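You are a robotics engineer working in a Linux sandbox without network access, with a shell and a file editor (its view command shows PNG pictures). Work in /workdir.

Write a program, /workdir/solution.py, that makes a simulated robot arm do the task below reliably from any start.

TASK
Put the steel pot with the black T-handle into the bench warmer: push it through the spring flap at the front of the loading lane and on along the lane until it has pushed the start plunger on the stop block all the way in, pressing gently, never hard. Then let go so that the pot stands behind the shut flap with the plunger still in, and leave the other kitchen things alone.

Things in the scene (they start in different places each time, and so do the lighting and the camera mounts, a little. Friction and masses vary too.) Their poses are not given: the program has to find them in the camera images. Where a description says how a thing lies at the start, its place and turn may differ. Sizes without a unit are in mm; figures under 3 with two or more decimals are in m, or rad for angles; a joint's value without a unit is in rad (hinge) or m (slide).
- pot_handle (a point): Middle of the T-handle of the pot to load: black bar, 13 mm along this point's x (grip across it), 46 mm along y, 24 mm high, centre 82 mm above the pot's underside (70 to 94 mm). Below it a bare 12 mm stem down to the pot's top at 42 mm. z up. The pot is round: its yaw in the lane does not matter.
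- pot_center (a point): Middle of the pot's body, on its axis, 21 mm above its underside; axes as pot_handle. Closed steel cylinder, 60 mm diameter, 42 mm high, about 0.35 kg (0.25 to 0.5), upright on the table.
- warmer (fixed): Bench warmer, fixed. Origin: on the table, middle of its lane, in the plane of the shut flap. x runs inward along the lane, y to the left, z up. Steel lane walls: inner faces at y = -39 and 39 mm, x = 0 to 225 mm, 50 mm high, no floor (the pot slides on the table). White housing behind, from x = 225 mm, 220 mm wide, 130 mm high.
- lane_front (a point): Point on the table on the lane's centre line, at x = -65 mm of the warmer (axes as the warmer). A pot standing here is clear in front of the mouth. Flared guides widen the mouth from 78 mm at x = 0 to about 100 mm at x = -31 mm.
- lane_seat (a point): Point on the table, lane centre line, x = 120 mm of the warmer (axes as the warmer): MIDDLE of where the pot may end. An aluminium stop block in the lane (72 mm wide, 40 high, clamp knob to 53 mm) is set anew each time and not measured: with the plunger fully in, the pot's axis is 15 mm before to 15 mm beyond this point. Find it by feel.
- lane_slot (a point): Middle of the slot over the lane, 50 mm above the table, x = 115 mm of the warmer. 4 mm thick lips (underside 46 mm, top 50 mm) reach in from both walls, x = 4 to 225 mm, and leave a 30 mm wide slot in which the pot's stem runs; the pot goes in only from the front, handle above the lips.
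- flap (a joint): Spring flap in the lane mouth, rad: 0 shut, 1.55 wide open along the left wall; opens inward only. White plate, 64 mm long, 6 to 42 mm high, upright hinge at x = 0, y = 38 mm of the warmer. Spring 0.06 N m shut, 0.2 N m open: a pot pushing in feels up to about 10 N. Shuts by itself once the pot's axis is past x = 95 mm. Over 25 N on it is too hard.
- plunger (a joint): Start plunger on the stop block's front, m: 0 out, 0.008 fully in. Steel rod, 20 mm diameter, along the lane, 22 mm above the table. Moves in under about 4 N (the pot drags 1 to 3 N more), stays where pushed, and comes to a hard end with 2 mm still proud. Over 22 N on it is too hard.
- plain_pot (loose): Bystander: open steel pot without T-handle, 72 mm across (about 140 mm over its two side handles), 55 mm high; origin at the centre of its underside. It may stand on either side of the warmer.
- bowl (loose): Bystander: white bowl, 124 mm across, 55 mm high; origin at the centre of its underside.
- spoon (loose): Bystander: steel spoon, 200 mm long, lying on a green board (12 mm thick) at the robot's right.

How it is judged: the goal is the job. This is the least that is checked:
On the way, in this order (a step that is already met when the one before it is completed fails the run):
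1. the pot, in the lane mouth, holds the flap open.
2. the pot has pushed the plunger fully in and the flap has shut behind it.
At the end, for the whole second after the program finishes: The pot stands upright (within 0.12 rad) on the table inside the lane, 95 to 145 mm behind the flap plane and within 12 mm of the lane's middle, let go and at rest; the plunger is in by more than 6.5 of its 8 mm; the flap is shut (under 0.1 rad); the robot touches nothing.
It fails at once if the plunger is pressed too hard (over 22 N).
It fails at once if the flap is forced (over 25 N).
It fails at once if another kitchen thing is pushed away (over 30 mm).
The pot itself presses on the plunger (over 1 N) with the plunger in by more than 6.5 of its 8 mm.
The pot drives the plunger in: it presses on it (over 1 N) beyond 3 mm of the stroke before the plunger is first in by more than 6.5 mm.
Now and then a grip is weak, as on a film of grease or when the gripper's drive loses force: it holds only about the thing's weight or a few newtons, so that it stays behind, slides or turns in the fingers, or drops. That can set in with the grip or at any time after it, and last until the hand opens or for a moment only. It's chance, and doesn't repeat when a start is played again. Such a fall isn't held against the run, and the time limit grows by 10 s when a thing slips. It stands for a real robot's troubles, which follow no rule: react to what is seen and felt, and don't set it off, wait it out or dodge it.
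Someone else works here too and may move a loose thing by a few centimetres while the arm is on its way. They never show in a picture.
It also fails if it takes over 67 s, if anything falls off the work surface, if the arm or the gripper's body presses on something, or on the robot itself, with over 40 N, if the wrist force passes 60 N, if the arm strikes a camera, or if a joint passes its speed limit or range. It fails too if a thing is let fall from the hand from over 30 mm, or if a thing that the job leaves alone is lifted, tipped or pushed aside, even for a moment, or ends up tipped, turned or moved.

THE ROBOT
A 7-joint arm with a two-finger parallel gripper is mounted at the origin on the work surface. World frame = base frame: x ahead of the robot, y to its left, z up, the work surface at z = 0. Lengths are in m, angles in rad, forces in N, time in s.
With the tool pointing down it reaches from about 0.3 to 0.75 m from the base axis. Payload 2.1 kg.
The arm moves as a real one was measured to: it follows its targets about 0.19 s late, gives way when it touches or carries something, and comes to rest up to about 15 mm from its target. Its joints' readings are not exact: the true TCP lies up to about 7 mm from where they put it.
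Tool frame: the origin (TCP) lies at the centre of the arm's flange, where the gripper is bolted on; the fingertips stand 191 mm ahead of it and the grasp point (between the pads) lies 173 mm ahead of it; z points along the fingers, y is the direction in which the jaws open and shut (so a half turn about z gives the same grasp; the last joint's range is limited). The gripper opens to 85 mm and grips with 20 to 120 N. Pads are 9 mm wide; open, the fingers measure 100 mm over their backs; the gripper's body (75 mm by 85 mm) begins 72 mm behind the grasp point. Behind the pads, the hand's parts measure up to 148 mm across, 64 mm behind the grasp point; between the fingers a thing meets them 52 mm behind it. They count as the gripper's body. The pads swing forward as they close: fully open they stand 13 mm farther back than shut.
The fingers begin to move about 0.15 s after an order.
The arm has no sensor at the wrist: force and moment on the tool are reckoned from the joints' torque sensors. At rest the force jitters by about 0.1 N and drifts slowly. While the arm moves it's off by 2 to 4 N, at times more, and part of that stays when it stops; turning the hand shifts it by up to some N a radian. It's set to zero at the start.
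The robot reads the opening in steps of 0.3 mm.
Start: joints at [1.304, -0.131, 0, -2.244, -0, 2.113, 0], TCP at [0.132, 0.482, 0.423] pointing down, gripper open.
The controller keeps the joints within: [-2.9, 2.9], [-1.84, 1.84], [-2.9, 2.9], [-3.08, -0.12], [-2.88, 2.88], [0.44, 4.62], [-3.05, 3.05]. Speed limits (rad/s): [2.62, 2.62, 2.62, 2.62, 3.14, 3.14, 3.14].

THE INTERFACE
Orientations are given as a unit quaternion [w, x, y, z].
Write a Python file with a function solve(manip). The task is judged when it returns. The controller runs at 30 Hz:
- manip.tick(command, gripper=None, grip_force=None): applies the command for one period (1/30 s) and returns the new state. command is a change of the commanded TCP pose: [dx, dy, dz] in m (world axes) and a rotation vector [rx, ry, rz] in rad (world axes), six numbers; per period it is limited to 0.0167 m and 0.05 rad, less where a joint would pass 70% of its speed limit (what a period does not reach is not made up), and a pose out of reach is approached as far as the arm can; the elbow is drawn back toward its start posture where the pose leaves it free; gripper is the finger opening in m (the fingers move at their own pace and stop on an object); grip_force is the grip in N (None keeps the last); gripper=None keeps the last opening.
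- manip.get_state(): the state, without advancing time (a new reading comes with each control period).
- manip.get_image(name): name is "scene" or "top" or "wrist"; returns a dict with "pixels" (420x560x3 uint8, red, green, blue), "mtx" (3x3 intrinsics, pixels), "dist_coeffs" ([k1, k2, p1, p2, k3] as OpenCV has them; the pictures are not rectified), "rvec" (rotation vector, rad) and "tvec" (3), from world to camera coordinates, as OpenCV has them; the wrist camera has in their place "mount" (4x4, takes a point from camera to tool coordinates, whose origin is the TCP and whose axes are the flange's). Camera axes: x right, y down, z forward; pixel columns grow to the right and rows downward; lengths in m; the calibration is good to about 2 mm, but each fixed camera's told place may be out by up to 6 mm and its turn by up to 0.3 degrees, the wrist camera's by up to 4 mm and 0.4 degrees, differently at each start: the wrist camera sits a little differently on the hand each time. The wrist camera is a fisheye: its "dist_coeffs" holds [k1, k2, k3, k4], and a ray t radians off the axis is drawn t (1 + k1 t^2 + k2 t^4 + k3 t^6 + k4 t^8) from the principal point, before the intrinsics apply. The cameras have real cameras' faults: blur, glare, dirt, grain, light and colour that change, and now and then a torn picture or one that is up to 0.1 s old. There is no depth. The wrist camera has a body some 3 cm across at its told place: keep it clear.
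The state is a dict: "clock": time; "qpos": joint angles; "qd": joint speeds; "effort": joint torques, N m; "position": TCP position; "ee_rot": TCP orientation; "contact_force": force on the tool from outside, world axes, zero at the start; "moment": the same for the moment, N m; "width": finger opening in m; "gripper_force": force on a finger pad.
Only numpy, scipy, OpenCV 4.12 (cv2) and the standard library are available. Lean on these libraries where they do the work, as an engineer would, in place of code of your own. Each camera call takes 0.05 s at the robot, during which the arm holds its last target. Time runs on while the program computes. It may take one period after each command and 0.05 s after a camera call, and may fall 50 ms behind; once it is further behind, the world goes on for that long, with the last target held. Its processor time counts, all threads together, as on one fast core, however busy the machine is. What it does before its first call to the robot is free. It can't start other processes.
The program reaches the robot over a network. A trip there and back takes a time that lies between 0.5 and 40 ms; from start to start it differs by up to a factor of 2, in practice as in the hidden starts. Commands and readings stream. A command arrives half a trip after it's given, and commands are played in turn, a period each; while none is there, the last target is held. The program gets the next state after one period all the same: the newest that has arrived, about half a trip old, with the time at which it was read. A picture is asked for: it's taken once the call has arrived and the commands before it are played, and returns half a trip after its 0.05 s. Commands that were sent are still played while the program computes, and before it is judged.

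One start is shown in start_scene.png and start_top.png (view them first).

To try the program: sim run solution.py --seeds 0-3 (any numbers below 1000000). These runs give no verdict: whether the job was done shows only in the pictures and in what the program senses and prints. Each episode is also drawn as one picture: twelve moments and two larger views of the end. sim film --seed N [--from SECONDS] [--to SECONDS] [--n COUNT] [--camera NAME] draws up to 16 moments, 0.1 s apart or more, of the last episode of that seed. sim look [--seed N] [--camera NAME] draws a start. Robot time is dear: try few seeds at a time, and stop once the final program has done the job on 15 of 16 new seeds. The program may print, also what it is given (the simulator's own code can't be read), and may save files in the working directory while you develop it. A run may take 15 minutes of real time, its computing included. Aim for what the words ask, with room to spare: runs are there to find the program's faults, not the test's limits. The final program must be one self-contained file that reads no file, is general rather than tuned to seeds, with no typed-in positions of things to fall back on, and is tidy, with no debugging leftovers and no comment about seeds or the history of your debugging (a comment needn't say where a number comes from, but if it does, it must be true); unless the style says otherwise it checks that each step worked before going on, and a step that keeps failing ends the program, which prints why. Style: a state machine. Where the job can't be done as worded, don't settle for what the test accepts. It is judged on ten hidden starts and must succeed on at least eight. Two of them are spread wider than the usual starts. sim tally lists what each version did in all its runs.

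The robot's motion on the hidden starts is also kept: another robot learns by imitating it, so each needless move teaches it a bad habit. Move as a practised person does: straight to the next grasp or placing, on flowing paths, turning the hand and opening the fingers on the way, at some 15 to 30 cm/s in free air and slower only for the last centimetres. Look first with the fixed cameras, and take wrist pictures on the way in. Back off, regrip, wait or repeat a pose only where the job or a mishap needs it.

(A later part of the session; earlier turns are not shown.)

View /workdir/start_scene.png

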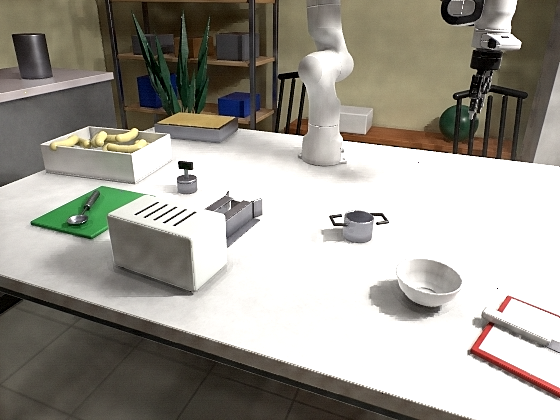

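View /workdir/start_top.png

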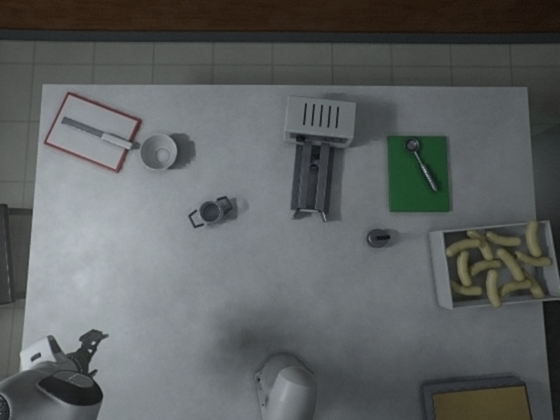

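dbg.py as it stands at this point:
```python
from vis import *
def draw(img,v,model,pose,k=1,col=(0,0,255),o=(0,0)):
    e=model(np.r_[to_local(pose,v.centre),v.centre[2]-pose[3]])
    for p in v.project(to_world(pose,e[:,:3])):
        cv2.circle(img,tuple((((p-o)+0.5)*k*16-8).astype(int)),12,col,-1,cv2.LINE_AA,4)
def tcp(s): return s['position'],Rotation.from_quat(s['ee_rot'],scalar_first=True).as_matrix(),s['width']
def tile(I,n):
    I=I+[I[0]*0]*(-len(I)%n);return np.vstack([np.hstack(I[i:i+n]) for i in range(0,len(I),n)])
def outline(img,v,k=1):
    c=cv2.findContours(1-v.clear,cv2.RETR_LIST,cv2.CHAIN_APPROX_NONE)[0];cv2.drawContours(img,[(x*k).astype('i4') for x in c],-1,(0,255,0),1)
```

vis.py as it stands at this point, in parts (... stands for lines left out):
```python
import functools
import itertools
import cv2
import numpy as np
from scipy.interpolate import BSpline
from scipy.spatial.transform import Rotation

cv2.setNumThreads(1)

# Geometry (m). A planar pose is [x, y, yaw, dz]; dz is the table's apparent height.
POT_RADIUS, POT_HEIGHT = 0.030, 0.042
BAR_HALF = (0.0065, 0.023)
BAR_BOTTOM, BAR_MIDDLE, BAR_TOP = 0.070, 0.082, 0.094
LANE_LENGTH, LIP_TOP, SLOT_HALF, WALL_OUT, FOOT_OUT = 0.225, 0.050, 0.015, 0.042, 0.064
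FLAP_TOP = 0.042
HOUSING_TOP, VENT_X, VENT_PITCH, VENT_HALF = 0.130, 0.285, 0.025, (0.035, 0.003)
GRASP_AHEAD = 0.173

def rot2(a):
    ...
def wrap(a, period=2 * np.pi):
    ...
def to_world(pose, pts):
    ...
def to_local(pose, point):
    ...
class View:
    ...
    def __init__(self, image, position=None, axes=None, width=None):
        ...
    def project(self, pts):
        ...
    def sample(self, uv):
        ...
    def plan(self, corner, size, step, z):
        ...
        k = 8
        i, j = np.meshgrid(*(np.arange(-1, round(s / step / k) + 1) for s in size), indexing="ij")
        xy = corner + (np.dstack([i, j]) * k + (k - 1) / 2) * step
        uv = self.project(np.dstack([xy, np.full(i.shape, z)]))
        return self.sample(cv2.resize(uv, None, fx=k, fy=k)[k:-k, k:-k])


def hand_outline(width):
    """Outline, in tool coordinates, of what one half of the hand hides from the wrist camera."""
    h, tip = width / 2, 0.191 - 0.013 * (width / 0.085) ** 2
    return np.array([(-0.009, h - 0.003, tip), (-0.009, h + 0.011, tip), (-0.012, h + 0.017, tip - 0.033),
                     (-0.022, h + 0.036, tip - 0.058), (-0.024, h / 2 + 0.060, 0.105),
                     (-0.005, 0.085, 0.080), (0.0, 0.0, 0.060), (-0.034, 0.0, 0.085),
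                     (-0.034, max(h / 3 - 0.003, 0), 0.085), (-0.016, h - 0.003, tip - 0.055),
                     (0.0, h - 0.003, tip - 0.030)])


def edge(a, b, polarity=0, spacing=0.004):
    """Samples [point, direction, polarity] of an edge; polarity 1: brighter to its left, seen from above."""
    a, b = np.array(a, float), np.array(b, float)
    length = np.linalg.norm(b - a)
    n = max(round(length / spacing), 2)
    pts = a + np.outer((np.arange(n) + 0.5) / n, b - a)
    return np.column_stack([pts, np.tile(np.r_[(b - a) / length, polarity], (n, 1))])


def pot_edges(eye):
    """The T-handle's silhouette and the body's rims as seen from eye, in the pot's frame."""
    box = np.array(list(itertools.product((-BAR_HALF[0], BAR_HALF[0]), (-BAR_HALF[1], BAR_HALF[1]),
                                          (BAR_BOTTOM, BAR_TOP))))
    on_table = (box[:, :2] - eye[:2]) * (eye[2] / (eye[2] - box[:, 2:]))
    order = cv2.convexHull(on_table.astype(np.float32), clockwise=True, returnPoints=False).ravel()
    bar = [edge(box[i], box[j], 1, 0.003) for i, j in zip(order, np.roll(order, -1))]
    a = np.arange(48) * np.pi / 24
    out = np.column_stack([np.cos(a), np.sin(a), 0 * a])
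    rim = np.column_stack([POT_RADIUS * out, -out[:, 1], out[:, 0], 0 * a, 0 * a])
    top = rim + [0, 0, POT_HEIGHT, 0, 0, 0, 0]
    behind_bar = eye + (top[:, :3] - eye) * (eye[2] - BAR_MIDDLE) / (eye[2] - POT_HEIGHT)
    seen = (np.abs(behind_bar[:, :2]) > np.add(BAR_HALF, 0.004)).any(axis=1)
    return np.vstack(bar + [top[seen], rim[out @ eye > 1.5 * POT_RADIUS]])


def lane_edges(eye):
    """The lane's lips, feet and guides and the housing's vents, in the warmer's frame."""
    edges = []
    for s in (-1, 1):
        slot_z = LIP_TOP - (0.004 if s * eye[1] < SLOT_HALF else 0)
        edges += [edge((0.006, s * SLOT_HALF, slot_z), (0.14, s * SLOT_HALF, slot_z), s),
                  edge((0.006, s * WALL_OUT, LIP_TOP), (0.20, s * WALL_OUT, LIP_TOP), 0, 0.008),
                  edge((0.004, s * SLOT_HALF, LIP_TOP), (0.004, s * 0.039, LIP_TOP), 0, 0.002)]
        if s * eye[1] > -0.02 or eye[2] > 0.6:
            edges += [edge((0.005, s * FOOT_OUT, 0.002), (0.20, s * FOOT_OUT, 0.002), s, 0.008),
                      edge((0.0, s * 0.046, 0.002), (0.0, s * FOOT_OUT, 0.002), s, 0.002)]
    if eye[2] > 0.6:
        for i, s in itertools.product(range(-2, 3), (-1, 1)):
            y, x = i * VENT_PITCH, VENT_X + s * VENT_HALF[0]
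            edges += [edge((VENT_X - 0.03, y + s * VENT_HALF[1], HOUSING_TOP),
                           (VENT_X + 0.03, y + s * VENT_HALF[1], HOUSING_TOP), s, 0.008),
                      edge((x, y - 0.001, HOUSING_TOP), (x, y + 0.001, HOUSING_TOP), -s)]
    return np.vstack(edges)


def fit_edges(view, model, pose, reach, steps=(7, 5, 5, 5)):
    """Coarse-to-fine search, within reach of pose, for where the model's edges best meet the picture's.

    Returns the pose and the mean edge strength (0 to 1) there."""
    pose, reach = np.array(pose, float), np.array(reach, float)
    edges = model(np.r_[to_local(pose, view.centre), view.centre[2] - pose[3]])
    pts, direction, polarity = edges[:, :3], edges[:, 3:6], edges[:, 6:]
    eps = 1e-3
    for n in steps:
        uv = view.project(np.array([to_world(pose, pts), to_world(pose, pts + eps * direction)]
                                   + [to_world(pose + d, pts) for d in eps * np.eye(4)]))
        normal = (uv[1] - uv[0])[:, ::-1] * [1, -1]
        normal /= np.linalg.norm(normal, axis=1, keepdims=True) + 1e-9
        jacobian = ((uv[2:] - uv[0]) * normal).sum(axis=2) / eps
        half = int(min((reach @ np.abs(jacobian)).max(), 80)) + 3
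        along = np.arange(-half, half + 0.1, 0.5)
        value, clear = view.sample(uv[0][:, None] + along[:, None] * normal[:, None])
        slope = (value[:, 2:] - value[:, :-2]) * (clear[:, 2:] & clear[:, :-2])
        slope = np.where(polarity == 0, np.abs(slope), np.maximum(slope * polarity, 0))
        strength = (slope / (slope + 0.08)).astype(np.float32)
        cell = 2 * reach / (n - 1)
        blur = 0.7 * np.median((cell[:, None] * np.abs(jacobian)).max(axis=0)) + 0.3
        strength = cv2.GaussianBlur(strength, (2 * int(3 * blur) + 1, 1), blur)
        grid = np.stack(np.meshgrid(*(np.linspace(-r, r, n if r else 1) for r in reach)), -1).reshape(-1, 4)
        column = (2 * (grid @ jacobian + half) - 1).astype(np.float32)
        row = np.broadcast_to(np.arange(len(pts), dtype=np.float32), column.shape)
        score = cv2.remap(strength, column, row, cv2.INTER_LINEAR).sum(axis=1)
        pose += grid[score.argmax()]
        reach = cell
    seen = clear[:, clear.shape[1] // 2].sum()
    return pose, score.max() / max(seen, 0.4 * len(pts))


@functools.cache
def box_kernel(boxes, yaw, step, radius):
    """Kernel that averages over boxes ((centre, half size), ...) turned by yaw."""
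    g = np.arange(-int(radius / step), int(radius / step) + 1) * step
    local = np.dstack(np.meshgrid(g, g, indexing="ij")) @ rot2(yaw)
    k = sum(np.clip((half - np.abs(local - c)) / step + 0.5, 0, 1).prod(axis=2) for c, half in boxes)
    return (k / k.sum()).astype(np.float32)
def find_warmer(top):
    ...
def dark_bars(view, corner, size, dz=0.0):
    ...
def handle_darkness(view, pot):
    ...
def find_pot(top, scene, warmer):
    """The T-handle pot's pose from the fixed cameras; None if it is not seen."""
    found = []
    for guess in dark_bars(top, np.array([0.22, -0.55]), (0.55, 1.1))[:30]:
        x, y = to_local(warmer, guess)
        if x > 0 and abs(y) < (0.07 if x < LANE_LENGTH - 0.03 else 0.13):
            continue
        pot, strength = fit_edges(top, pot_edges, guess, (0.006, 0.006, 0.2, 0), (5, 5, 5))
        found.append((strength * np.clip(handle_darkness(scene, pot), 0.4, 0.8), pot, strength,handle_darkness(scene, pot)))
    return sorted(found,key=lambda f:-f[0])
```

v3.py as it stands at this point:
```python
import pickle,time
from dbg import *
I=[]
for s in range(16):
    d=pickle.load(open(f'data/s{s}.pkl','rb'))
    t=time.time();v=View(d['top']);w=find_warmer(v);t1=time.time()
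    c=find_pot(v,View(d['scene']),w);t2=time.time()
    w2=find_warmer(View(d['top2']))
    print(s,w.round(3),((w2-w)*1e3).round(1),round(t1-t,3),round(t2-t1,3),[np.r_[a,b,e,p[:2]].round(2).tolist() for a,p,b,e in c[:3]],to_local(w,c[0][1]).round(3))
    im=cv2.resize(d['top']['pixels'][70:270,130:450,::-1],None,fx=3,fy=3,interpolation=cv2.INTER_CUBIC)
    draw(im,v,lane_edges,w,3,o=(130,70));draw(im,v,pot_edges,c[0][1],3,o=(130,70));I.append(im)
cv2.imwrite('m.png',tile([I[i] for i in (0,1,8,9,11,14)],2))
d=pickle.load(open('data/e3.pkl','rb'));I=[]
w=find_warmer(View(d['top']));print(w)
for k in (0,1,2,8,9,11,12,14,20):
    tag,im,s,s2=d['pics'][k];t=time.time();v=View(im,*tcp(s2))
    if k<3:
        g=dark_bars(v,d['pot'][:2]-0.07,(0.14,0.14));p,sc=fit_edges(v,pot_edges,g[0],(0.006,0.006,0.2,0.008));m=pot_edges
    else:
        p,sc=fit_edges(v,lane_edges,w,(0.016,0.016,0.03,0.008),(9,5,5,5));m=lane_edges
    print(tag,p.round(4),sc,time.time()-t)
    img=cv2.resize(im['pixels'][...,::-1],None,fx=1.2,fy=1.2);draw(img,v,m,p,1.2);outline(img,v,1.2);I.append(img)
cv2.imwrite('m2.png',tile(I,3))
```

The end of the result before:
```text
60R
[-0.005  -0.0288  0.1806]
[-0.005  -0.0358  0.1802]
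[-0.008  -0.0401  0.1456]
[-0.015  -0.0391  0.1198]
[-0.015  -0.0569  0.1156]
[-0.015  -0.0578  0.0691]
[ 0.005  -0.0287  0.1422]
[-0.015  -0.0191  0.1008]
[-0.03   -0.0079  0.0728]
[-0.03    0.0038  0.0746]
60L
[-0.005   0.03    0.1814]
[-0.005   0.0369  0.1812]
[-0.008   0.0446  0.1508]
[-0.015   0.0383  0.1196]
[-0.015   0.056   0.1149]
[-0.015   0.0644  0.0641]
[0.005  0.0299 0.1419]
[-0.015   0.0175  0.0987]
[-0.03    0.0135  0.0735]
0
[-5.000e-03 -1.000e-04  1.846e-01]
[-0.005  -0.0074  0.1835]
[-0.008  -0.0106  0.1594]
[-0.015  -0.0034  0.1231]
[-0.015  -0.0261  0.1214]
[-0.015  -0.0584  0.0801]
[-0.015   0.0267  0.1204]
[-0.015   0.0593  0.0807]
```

```bash
cd /workdir; python3 - <<'E'
s=open('vis.py').read()
a=s.index('def hand_outline');b=s.index('def edge(')
s=s[:a]+'''def hand_outline(width):
    """Outline, in tool coordinates, of what one half of the hand hides from the wrist camera."""
    h, tip = width / 2, 0.187 - 0.008 * (width / 0.085) ** 2
    return np.array([(-0.008, h - 0.003, tip), (-0.008, h + 0.011, tip), (-0.008, h + 0.018, tip - 0.030),
                     (-0.015, h + 0.012, 0.128), (-0.015, h + 0.031, 0.125), (-0.015, 0.068, 0.080),
                     (-0.015, 0.068, 0.055), (-0.015, 0.0, 0.055), (-0.030, 0.0, 0.078),
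                     (-0.030, max(h - 0.024, 0), 0.078), (0.005, h - 0.004, 0.140)])


'''+s[b:]
a=s.index('def fit_edges');b=s.index('@functools.cache')
s=s[:a]+'''def fit_edges(view, model, pose, reach, cells=(7, 7, 5, 3)):
    """Find, within reach of pose, where the model's edges best meet the picture's.

    A grid search is followed by least squares. Returns the pose and the mean edge strength (0 to 1)."""
    pose, reach = np.array(pose, float), np.array(reach, float)
    edges = model(np.r_[to_local(pose, view.centre), view.centre[2] - pose[3]])
    pts, direction, polarity = edges[:, :3], edges[:, 3:6], edges[:, 6:]
    # The fourth unknown moves the model along the line of sight, which keeps it apart from x and y.
    sight = view.centre - to_world(pose, pts.mean(axis=0))
    moves = np.diag(reach)
    moves[3, :2] = reach[3] * sight[:2] / sight[2]

    def profiles(scale):
        """Edge strength across each sample, its offsets in pixels, and pixels per unit of each move."""
        uv = view.project(np.array([to_world(pose, pts), to_world(pose, pts + 0.001 * direction)]
                                   + [to_world(pose + 0.1 * move, pts) for move in moves]))
        normal = (uv[1] - uv[0])[:, ::-1] * [1, -1]
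        normal /= np.linalg.norm(normal, axis=1, keepdims=True) + 1e-9
        jacobian = ((uv[2:] - uv[0]) * normal).sum(axis=2) / 0.1
        half = int(min(scale * np.abs(jacobian).sum(axis=0).max(), 80)) + 5
        across = np.arange(-half, half + 0.1, 0.5)
        value, clear = view.sample(uv[0][:, None] + across[:, None] * normal[:, None])
        slope = (value[:, 2:] - value[:, :-2]) * (clear[:, 2:] & clear[:, :-2])
        slope = np.where(polarity == 0, np.abs(slope), np.maximum(slope * polarity, 0))
        return (slope / (slope + 0.08)).astype(np.float32), across[1:-1], jacobian, clear[:, 2 * half].sum()

    strength, across, jacobian, _ = profiles(1)
    grid = np.stack(np.meshgrid(*(np.linspace(-1, 1, n) if r else [0] for n, r in zip(cells, reach))), -1)
    grid = grid.reshape(-1, 4)
    cell = np.median((np.abs(jacobian) * 2 / (np.array(cells)[:, None] - 1)).max(axis=0))
    widened = cv2.GaussianBlur(strength, (2 * int(2 * cell) + 3, 1), 0.7 * cell + 0.3)
    column = (2 * (grid @ jacobian - across[0])).astype(np.float32)
    row = np.broadcast_to(np.arange(len(pts), dtype=np.float32), column.shape)
    pose += grid[cv2.remap(widened, column, row, cv2.INTER_LINEAR).sum(axis=1).argmax()] @ moves

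    strength, across, jacobian, seen = profiles(0.5)
    step = np.zeros(4)
    for window in np.geomspace(max(cell, 2.0), 1.0, 8):
        near = strength * np.exp(-0.5 * ((across - (step @ jacobian)[:, None]) / window) ** 2)
        weighted = jacobian * near.max(axis=1) ** 2
        step = np.linalg.solve(weighted @ jacobian.T + np.eye(4), weighted @ across[near.argmax(axis=1)])
    return pose + step @ moves, near.max(axis=1).sum() / max(seen, 0.4 * len(pts))


'''+s[b:]
s=s.replace("(0.006, 0.006, 0.2, 0), (5, 5, 5))","(0.006, 0.006, 0.2, 0))")
open('vis.py','w').write(s)
E
sed -i 's/(9,5,5,5)/(13,13,3,3)/; s/0.016,0.016,0.03,0.008/0.016,0.016,0.015,0.008/' v3.py; python3 v3.py
```

View /workdir/m2.png

```text
0 [ 0.524 -0.038 -0.2    0.   ] [-0.  0. -0.  0.] 0.098 0.106 [[0.51, 0.64, 2.15, 0.53, -0.21], [0.36, 0.45, 1.04, 0.72, -0.41], [0.35, 0.44, 0.94, 0.54, 0.3]] [ 0.043 -0.164]
1 [0.523 0.044 0.177 0.   ] [ 0.  0. -0.  0.] 0.082 0.109 [[0.47, 0.59, 1.79, 0.55, 0.23], [0.39, 0.49, 1.01, 0.4, -0.54], [0.32, 0.4, 0.88, 0.66, -0.37]] [0.062 0.177]
2 [ 0.552 -0.041 -0.169  0.   ] [ 0.7 -0.5  1.6  0. ] 0.085 0.11 [[0.55, 0.69, 1.85, 0.6, -0.25], [0.32, 0.5, 0.65, 0.26, -0.56], [0.24, 0.41, 0.58, 0.33, -0.52]] [ 0.083 -0.194]
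3 [ 0.555 -0.06   0.034  0.   ] [-0.   0.1 -0.2  0. ] 0.084 0.102 [[0.51, 0.64, 1.44, 0.49, -0.18], [0.3, 0.38, 0.91, 0.73, -0.38], [0.3, 0.41, 0.73, 0.71, -0.41]] [-0.073 -0.12 ]
4 [ 0.497 -0.064 -0.178  0.   ] [ 0.2 -0.1  0.2  0. ] 0.084 0.105 [[0.47, 0.59, 1.12, 0.53, 0.26], [0.35, 0.49, 0.72, 0.75, -0.4], [0.35, 0.44, 0.89, 0.52, -0.2]] [-0.021  0.323]
5 [ 0.502  0.103 -0.09   0.   ] [-0.  0. -0.  0.] 0.081 0.104 [[0.52, 0.65, 1.99, 0.46, -0.1], [0.3, 0.38, 1.05, 0.67, -0.39], [0.25, 0.31, 1.42, 0.7, -0.35]] [-0.026 -0.211]
6 [ 0.508 -0.009 -0.045  0.   ] [-0.1  0.  -0.1  0. ] 0.084 0.106 [[0.49, 0.61, 1.51, 0.46, -0.31], [0.4, 0.54, 0.74, 0.54, 0.21], [0.33, 0.66, 0.5, 0.5, 0.25]] [-0.035 -0.302]
7 [ 0.526  0.037 -0.107  0.   ] [ 0.   0.4 -1.7  0. ] 0.082 0.098 [[0.49, 0.62, 1.75, 0.52, 0.35], [0.33, 0.51, 0.66, 0.49, -0.27], [0.28, 0.34, 1.24, 0.63, 0.34]] [-0.041  0.309]
8 [0.543 0.036 0.108 0.   ] [-0.   0.  -0.1  0. ] 0.082 0.102 [[0.54, 0.67, 1.26, 0.39, -0.31], [0.26, 0.51, 0.5, 0.46, 0.17], [0.25, 0.45, 0.55, 0.33, -0.52]] [-0.187 -0.327]
9 [ 0.544 -0.101  0.106  0.   ] [-0.   0.  -0.1  0. ] 0.083 0.102 [[0.5, 0.63, 1.77, 0.39, -0.23], [0.3, 0.37, 0.81, 0.66, 0.29], [0.25, 0.4, 0.62, 0.72, -0.42]] [-0.17  -0.113]
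10 [ 0.497  0.015 -0.147  0.   ] [ 0.   0.  -0.1  0. ] 0.082 0.11 [[0.51, 0.64, 1.42, 0.45, 0.24], [0.23, 0.48, 0.48, 0.26, -0.56], [0.21, 0.52, 0.03, 0.53, -0.28]] [-0.079  0.219]
11 [ 0.52  -0.046 -0.19   0.   ] [-0. -0.  0.  0.] 0.081 0.101 [[0.45, 0.56, 1.89, 0.43, 0.15], [0.32, 0.4, 0.92, 0.75, -0.43], [0.28, 0.35, 0.84, 0.71, -0.44]] [-0.124  0.179]
12 [ 0.491  0.006 -0.136  0.   ] [ 0.   0.  -0.1  0. ] 0.082 0.101 [[0.5, 0.62, 0.94, 0.52, 0.22], [0.27, 0.34, 0.81, 0.5, -0.19], [0.27, 0.45, 0.6, 0.39, -0.54]] [-0.001  0.219]
13 [ 0.573  0.047 -0.094  0.   ] [ 0.3  0.2 -0.8  0. ] 0.084 0.105 [[0.49, 0.62, 1.75, 0.45, 0.38], [0.28, 0.35, 1.04, 0.44, -0.26], [0.27, 0.34, 0.87, 0.58, 0.37]] [-0.15   0.323]
14 [ 0.48  -0.09   0.144  0.   ] [-0.   0.1 -0.2  0. ] 0.082 0.094 [[0.44, 0.55, 1.92, 0.46, 0.33], [0.3, 0.37, 0.84, 0.7, -0.36], [0.27, 0.52, 0.51, 0.26, -0.56]] [0.038 0.417]
15 [ 0.569 -0.068 -0.182  0.   ] [ 0.  0. -0.  0.] 0.082 0.098 [[0.5, 0.62, 1.74, 0.56, 0.27], [0.31, 0.42, 0.75, 0.39, -0.54], [0.23, 0.57, 0.01, 0.52, -0.28]] [-0.066  0.329]
[ 0.55508526 -0.06006258  0.03354603  0.        ]
over [ 0.4839 -0.1579  0.3088 -0.0104] 0.6612433154189763 0.011870145797729492
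d1 [ 0.4812 -0.158   0.1414 -0.0054] 0.5168913058750655 0.011905193328857422
d2 [ 0.4834 -0.1571  0.2767 -0.0053] 0.6640844915998496 0.01223897933959961
front2 [ 0.5571 -0.0571  0.0293  0.0086] 0.6166192477694994 0.004657268524169922
down [ 0.5571 -0.0572  0.0286  0.0084] 0.621915836050232 0.004421710968017578
push [ 0.5544 -0.0568  0.0288  0.0085] 0.5684932562065478 0.004498958587646484
push [ 0.5596 -0.0561  0.0269  0.0086] 0.6368551612485928 0.004546165466308594
push [ 0.558  -0.0548  0.023   0.0091] 0.5870457209415522 0.004692792892456055
up [ 0.5612 -0.0526  0.0203  0.0083] 0.6696956453793266 0.004674196243286133
```

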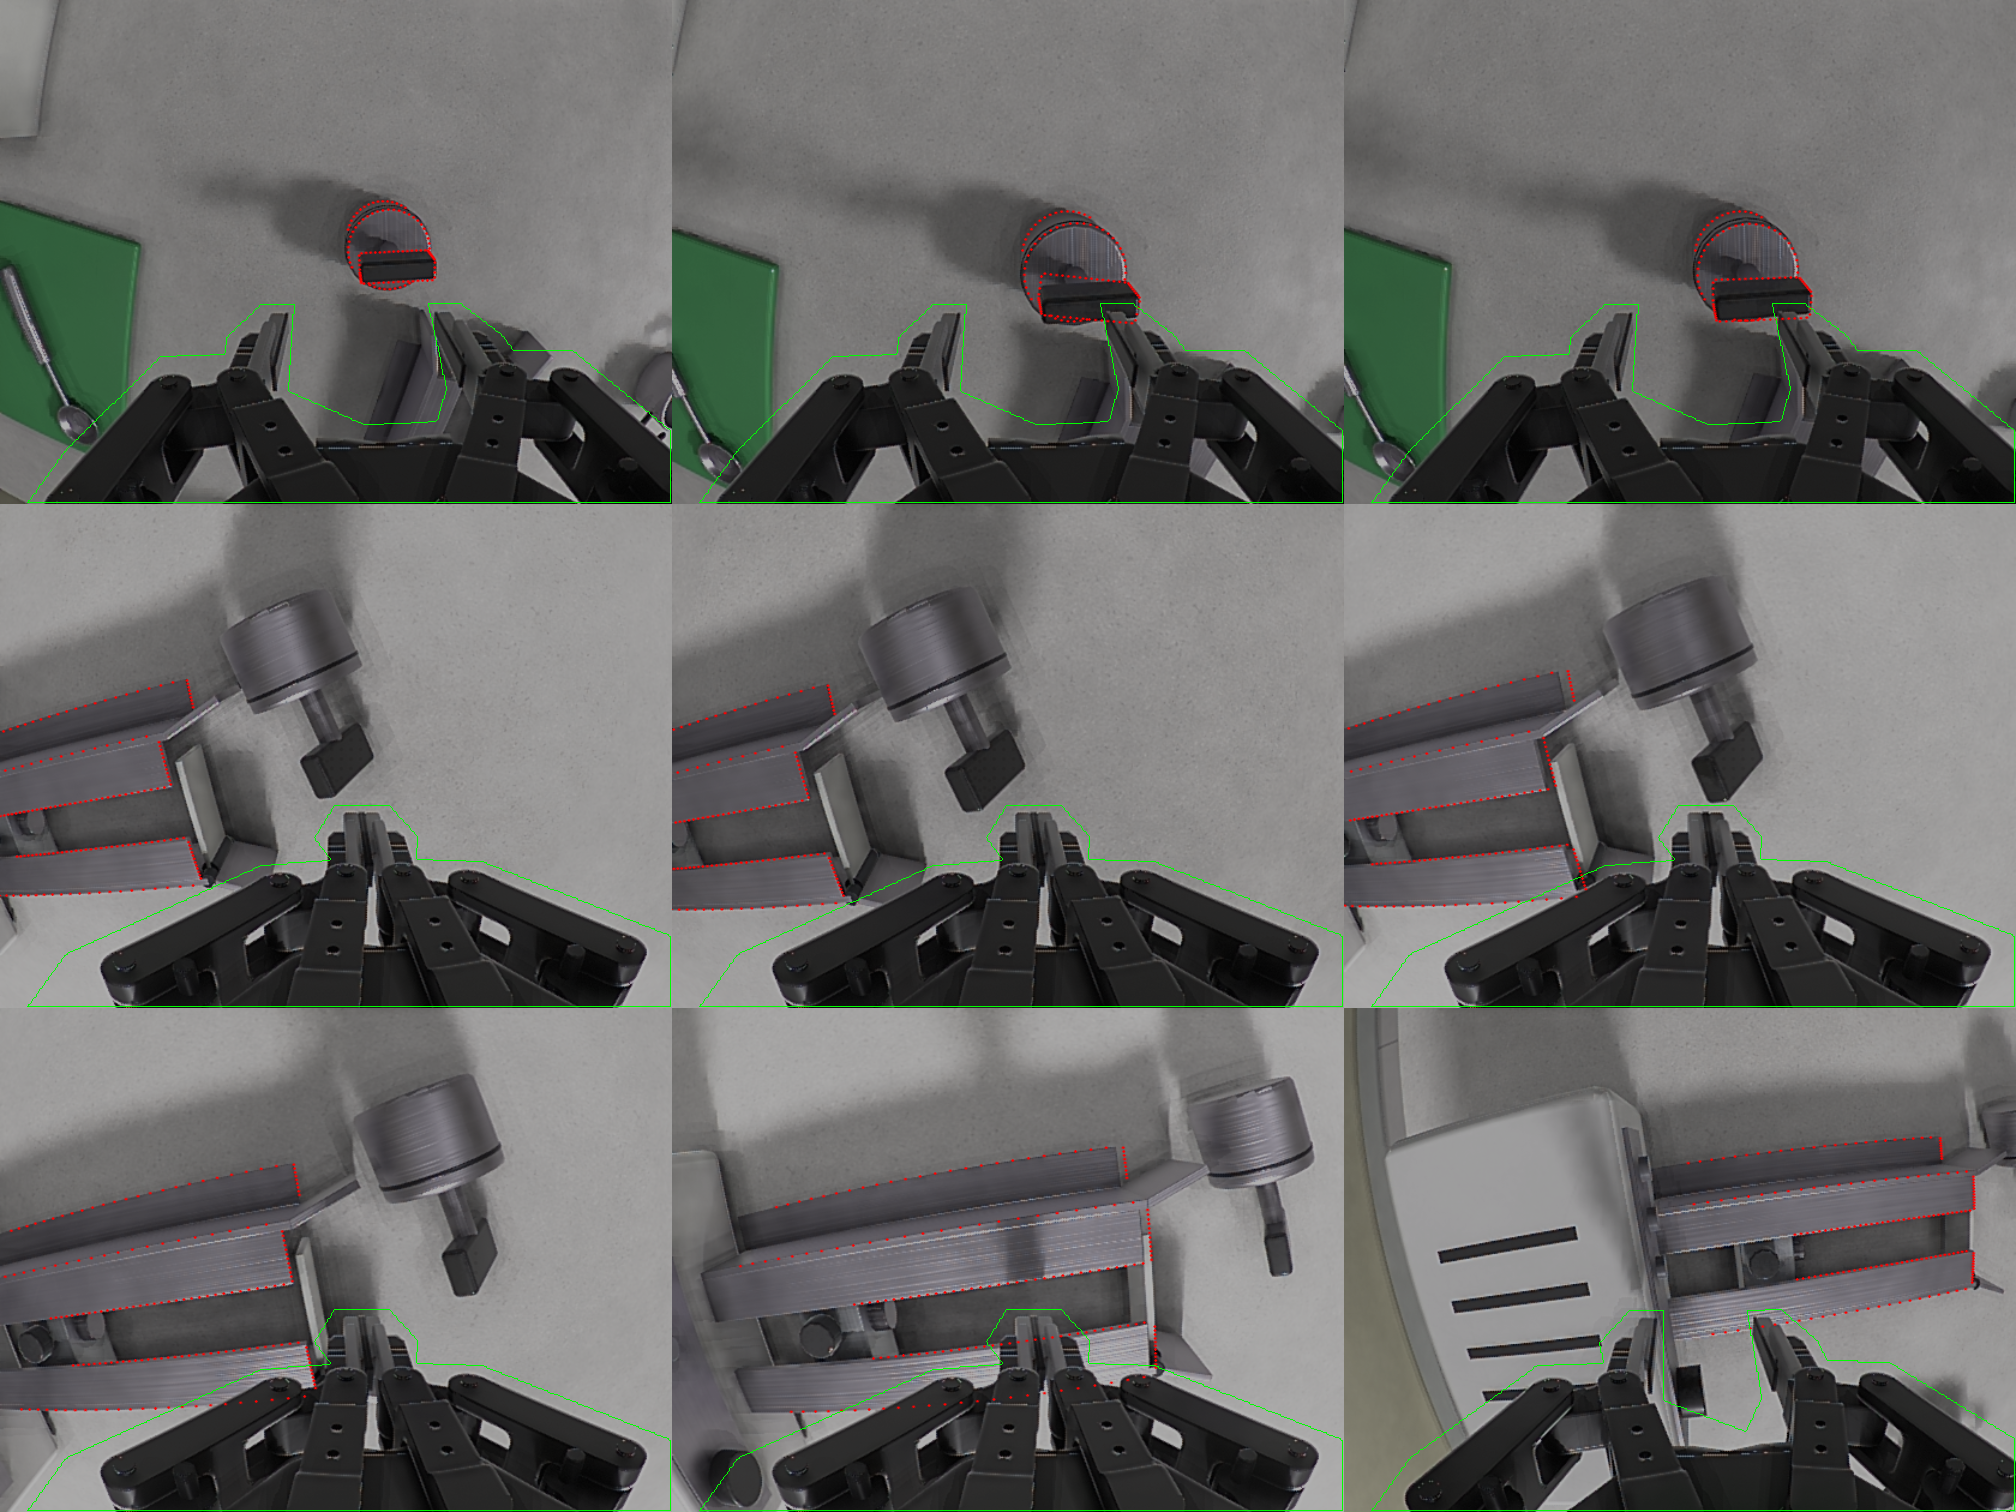

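```bash
cd /workdir; cat > v7.py <<'E'
import pickle
from dbg import *
d=pickle.load(open('data/e3.pkl','rb'));I=[]
for k,o in ((2,(260,160)),(3,(260,160))):
    tag,im,s,s2=d['pics'][k];v=View(im,*tcp(s2))
    p=np.array([0.4834,-0.1571,0.2767,0])
    for r in (1,.4):p,sc=fit_edges(v,pot_edges,p,r*np.array((0.006,0.006,0.2,0.008)));print(p,sc)
    img=cv2.resize(im['pixels'][o[1]:o[1]+130,o[0]:o[0]+140,::-1],None,fx=6,fy=6,interpolation=cv2.INTER_CUBIC);img=cv2.convertScaleAbs(img,alpha=1.6);draw(img,v,pot_edges,p,6,o=o);I.append(img)
tag,im,s,s2=d['pics'][7];I.append(cv2.resize(im['pixels'][40:280,130:350,::-1],(715,780),interpolation=cv2.INTER_CUBIC))
cv2.imwrite('m.png',np.hstack(I))
E
python3 v7.py
```

View /workdir/m.png

```text
[ 0.48347936 -0.15710716  0.27312178 -0.00588762] 0.6671267437680664
[ 0.48350857 -0.15708346  0.27875975 -0.00582396] 0.6747670859599376
[ 0.49550496 -0.16161507  0.00458216 -0.0124315 ] 0.49889891012647314
[ 0.49581181 -0.1614603   0.00843028 -0.01278628] 0.4858392695124853
```

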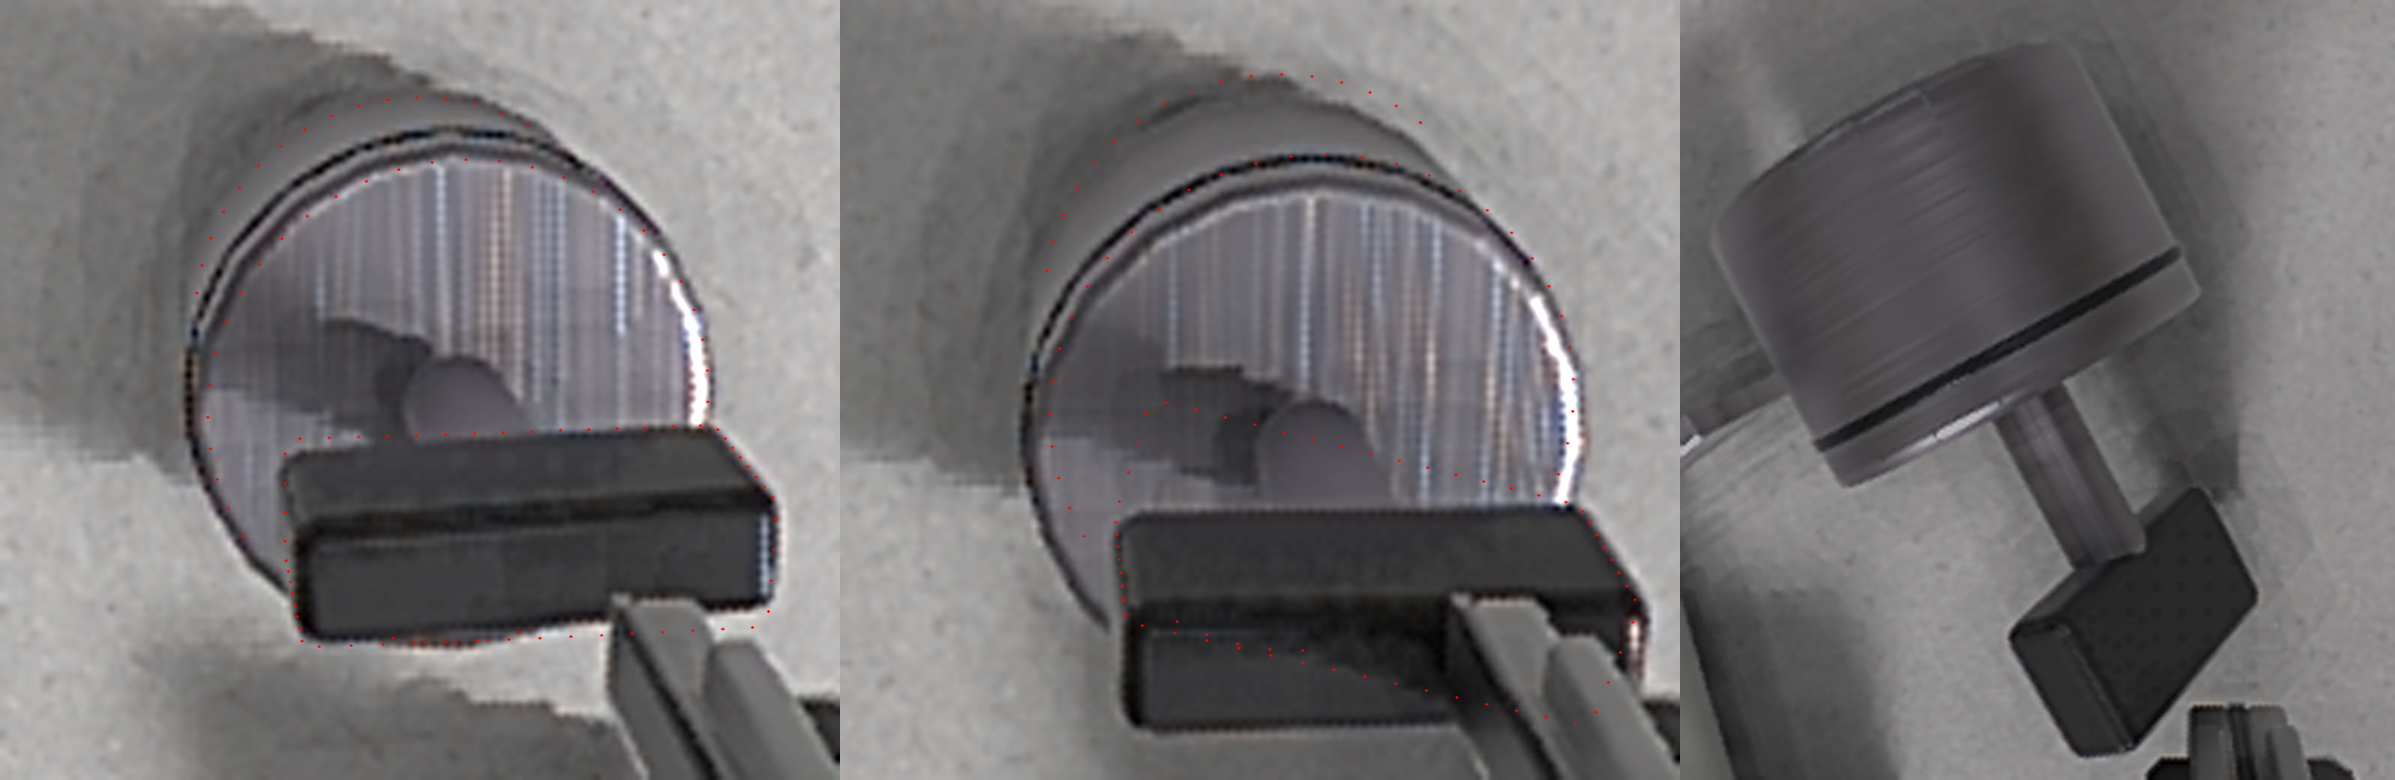

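```bash
cd /workdir; python3 - <<'E'
s=open('vis.py').read()
a=s.index('def pot_edges');b=s.index('def lane_edges')
s=s[:a]+'''def handle_edges(eye):
    """The dark T-handle's silhouette as seen from eye, in the pot's frame."""
    half = np.r_[BAR_HALF, BAR_TOP - BAR_MIDDLE] - 0.0005  # its edges are rounded
    box = np.array(list(itertools.product((-1, 1), repeat=3))) * half + [0, 0, BAR_MIDDLE]
    on_table = (box[:, :2] - eye[:2]) * (eye[2] / (eye[2] - box[:, 2:]))
    order = cv2.convexHull(on_table.astype(np.float32), clockwise=True, returnPoints=False).ravel()
    return np.vstack([edge(box[i], box[j], 1, 0.003) for i, j in zip(order, np.roll(order, -1))])


def pot_edges(eye):
    """The handle, the dark seam round the body and the body's outline as seen from eye."""
    a = np.arange(48) * np.pi / 24
    out = np.column_stack([np.cos(a), np.sin(a)])
    facing = out @ eye[:2] - POT_RADIUS

    def ring(z, polarity, where):
        return np.column_stack([POT_RADIUS * out, z + 0 * a, out[:, 1], -out[:, 0], 0 * a, polarity + 0 * a])[where]

    body = np.vstack([ring(SEAM_BOTTOM, 1, facing > -0.03), ring(SEAM_TOP, -1, facing > 0.02),
                      ring(POT_HEIGHT - 0.002, 0, facing <= -0.03), ring(0.002, 0, facing > 0.02)])
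    at_bar = eye + (body[:, :3] - eye) * (eye[2] - BAR_MIDDLE) / (eye[2] - body[:, 2:3])
    in_sight = (np.abs(at_bar[:, :2]) > np.add(BAR_HALF, 0.005)).any(axis=1)
    return np.vstack([handle_edges(eye), body[in_sight]])


'''+s[b:]
s=s.replace("BAR_HALF = (0.0065","SEAM_BOTTOM, SEAM_TOP = 0.032, 0.036\nBAR_HALF = (0.0065")
open('vis.py','w').write(s)
E
sed -i 's/(3,(260,160))/(0,(260,140))/' v7.py; python3 v7.py; python3 v3.py | cut -c1-190
```

View /workdir/m2.png

```text
[ 0.48083248 -0.15985709  0.28202533  0.00255762] 0.6366431078569792
[ 0.48067974 -0.159943    0.28176585  0.00318704] 0.6374261670598909
[ 0.4833712  -0.15798482  0.31716918 -0.0088565 ] 0.5945609866515176
[ 0.48409851 -0.15735766  0.31610339 -0.01216608] 0.5936685605371261
0 [ 0.524 -0.038 -0.2    0.   ] [-0.  0. -0.  0.] 0.094 0.105 [[0.49, 0.61, 2.14, 0.53, -0.21], [0.31, 0.39, 1.04, 0.71, -0.42], [0.29, 0.36, 0.95, 0.54, 0.3]] [ 0.043 -0.164]
1 [0.523 0.044 0.177 0.   ] [ 0.  0. -0.  0.] 0.078 0.106 [[0.42, 0.53, 1.78, 0.55, 0.23], [0.35, 0.44, 1.01, 0.39, -0.54], [0.28, 0.35, 0.88, 0.66, -0.37]] [0.062 0.178]
2 [ 0.552 -0.041 -0.169  0.   ] [ 0.7 -0.5  1.6  0. ] 0.078 0.106 [[0.49, 0.62, 1.85, 0.6, -0.25], [0.31, 0.42, 0.72, 0.26, -0.56], [0.19, 0.47, 0.04, 0.43, 0.34]] [ 0.083 -0.194]
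3 [ 0.555 -0.06   0.034  0.   ] [-0.   0.1 -0.2  0. ] 0.077 0.098 [[0.47, 0.59, 1.42, 0.49, -0.18], [0.27, 0.34, 0.86, 0.73, -0.37], [0.27, 0.37, 0.71, 0.71, -0.41]] [-0.072 -0.122]
4 [ 0.497 -0.064 -0.178  0.   ] [ 0.2 -0.1  0.2  0. ] 0.077 0.104 [[0.43, 0.54, 1.11, 0.53, 0.26], [0.32, 0.4, 0.89, 0.52, -0.19], [0.31, 0.43, 0.71, 0.75, -0.4]] [-0.021  0.323]
5 [ 0.502  0.103 -0.09   0.   ] [-0.  0. -0.  0.] 0.077 0.104 [[0.47, 0.59, 1.97, 0.46, -0.11], [0.25, 0.31, 1.01, 0.67, -0.39], [0.21, 0.26, 1.42, 0.7, -0.35]] [-0.025 -0.211]
6 [ 0.508 -0.009 -0.045  0.   ] [-0.1  0.  -0.1  0. ] 0.077 0.106 [[0.45, 0.57, 1.52, 0.46, -0.31], [0.34, 0.46, 0.73, 0.54, 0.21], [0.32, 0.59, 0.54, 0.5, 0.25]] [-0.034 -0.303]
7 [ 0.526  0.037 -0.107  0.   ] [ 0.   0.4 -1.7  0. ] 0.078 0.096 [[0.45, 0.56, 1.75, 0.52, 0.35], [0.29, 0.46, 0.64, 0.46, -0.23], [0.29, 0.44, 0.65, 0.49, -0.28]] [-0.042  0.312]
8 [0.543 0.036 0.108 0.   ] [-0.   0.  -0.1  0. ] 0.077 0.1 [[0.5, 0.62, 1.25, 0.39, -0.31], [0.24, 0.44, 0.55, 0.46, 0.17], [0.22, 0.47, 0.47, 0.44, -0.55]] [-0.187 -0.327]
9 [ 0.544 -0.101  0.106  0.   ] [-0.   0.  -0.1  0. ] 0.077 0.098 [[0.47, 0.58, 1.77, 0.39, -0.23], [0.26, 0.33, 0.81, 0.66, 0.29], [0.21, 0.34, 0.62, 0.72, -0.42]] [-0.17  -0.114]
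10 [ 0.497  0.015 -0.147  0.   ] [ 0.   0.  -0.1  0. ] 0.078 0.109 [[0.47, 0.59, 1.43, 0.45, 0.24], [0.2, 0.42, 0.48, 0.26, -0.56], [0.19, 0.47, 0.03, 0.53, -0.28]] [-0.079  0.219]
11 [ 0.52  -0.046 -0.19   0.   ] [-0. -0.  0.  0.] 0.077 0.101 [[0.41, 0.51, 1.89, 0.43, 0.15], [0.27, 0.34, 0.92, 0.75, -0.43], [0.24, 0.3, 0.85, 0.71, -0.44]] [-0.124  0.178]
12 [ 0.491  0.006 -0.136  0.   ] [ 0.   0.  -0.1  0. ] 0.078 0.099 [[0.46, 0.57, 0.93, 0.52, 0.22], [0.24, 0.3, 0.82, 0.5, -0.19], [0.23, 0.4, 0.59, 0.39, -0.54]] [-0.001  0.218]
13 [ 0.573  0.047 -0.094  0.   ] [ 0.3  0.2 -0.8  0. ] 0.078 0.102 [[0.44, 0.56, 1.81, 0.45, 0.38], [0.24, 0.32, 0.75, 0.59, 0.37], [0.23, 0.29, 1.05, 0.44, -0.26]] [-0.15   0.322]
14 [ 0.48  -0.09   0.144  0.   ] [-0.   0.1 -0.2  0. ] 0.078 0.09 [[0.4, 0.5, 1.95, 0.46, 0.33], [0.25, 0.31, 0.82, 0.7, -0.37], [0.23, 0.4, 0.59, 0.39, -0.54]] [0.037 0.418]
15 [ 0.569 -0.068 -0.182  0.   ] [ 0.  0. -0.  0.] 0.078 0.095 [[0.45, 0.56, 1.74, 0.56, 0.27], [0.28, 0.39, 0.72, 0.4, -0.54], [0.2, 0.49, 0.01, 0.52, -0.28]] [-0.066  0.33 ]
[ 0.55508526 -0.06006258  0.03354603  0.        ]
over [ 0.4836 -0.1579  0.3052 -0.0099] 0.5870416529221024 0.011604785919189453
d1 [ 4.809e-01 -1.591e-01  2.557e-01  1.000e-04] 0.5902656409684718 0.01123809814453125
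d2 [ 0.4839 -0.1567  0.3165 -0.0071] 0.6010909269052649 0.011274337768554688
front2 [ 0.5571 -0.0571  0.0293  0.0086] 0.6166192477694994 0.004256486892700195
down [ 0.5571 -0.0572  0.0286  0.0084] 0.621915836050232 0.004167318344116211
push [ 0.5544 -0.0568  0.0288  0.0085] 0.5684932562065478 0.004143476486206055
push [ 0.5596 -0.0561  0.0269  0.0086] 0.6368551612485928 0.0043561458587646484
push [ 0.558  -0.0548  0.023   0.0091] 0.5870457209415522 0.004255056381225586
up [ 0.5612 -0.0526  0.0203  0.0083] 0.6696956453793266 0.004022359848022461
```

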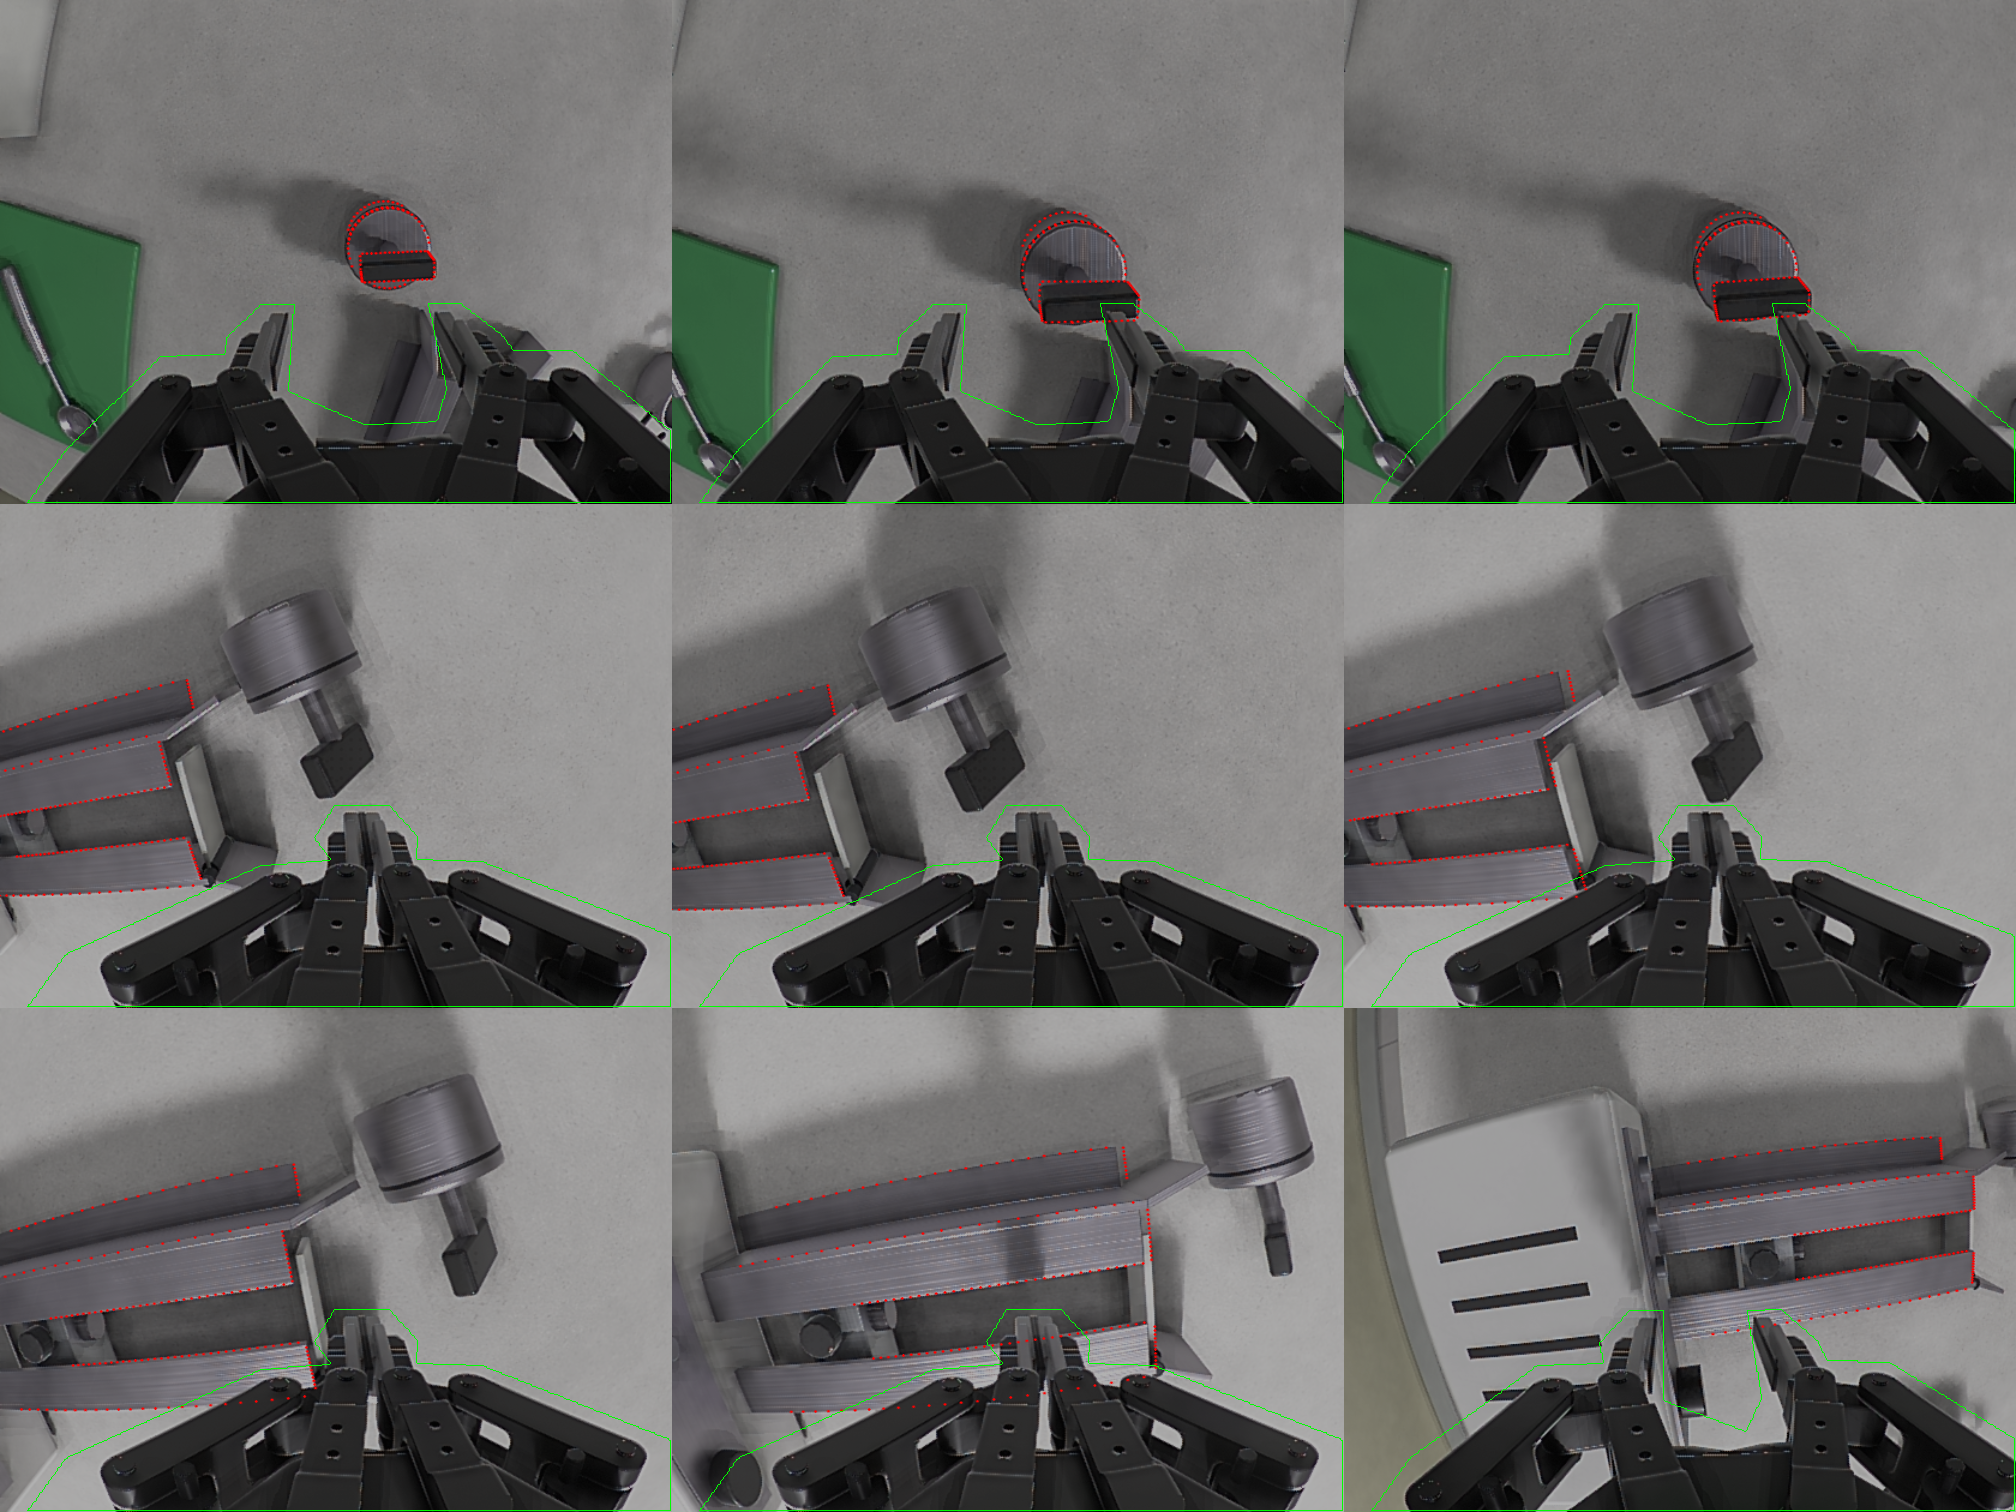

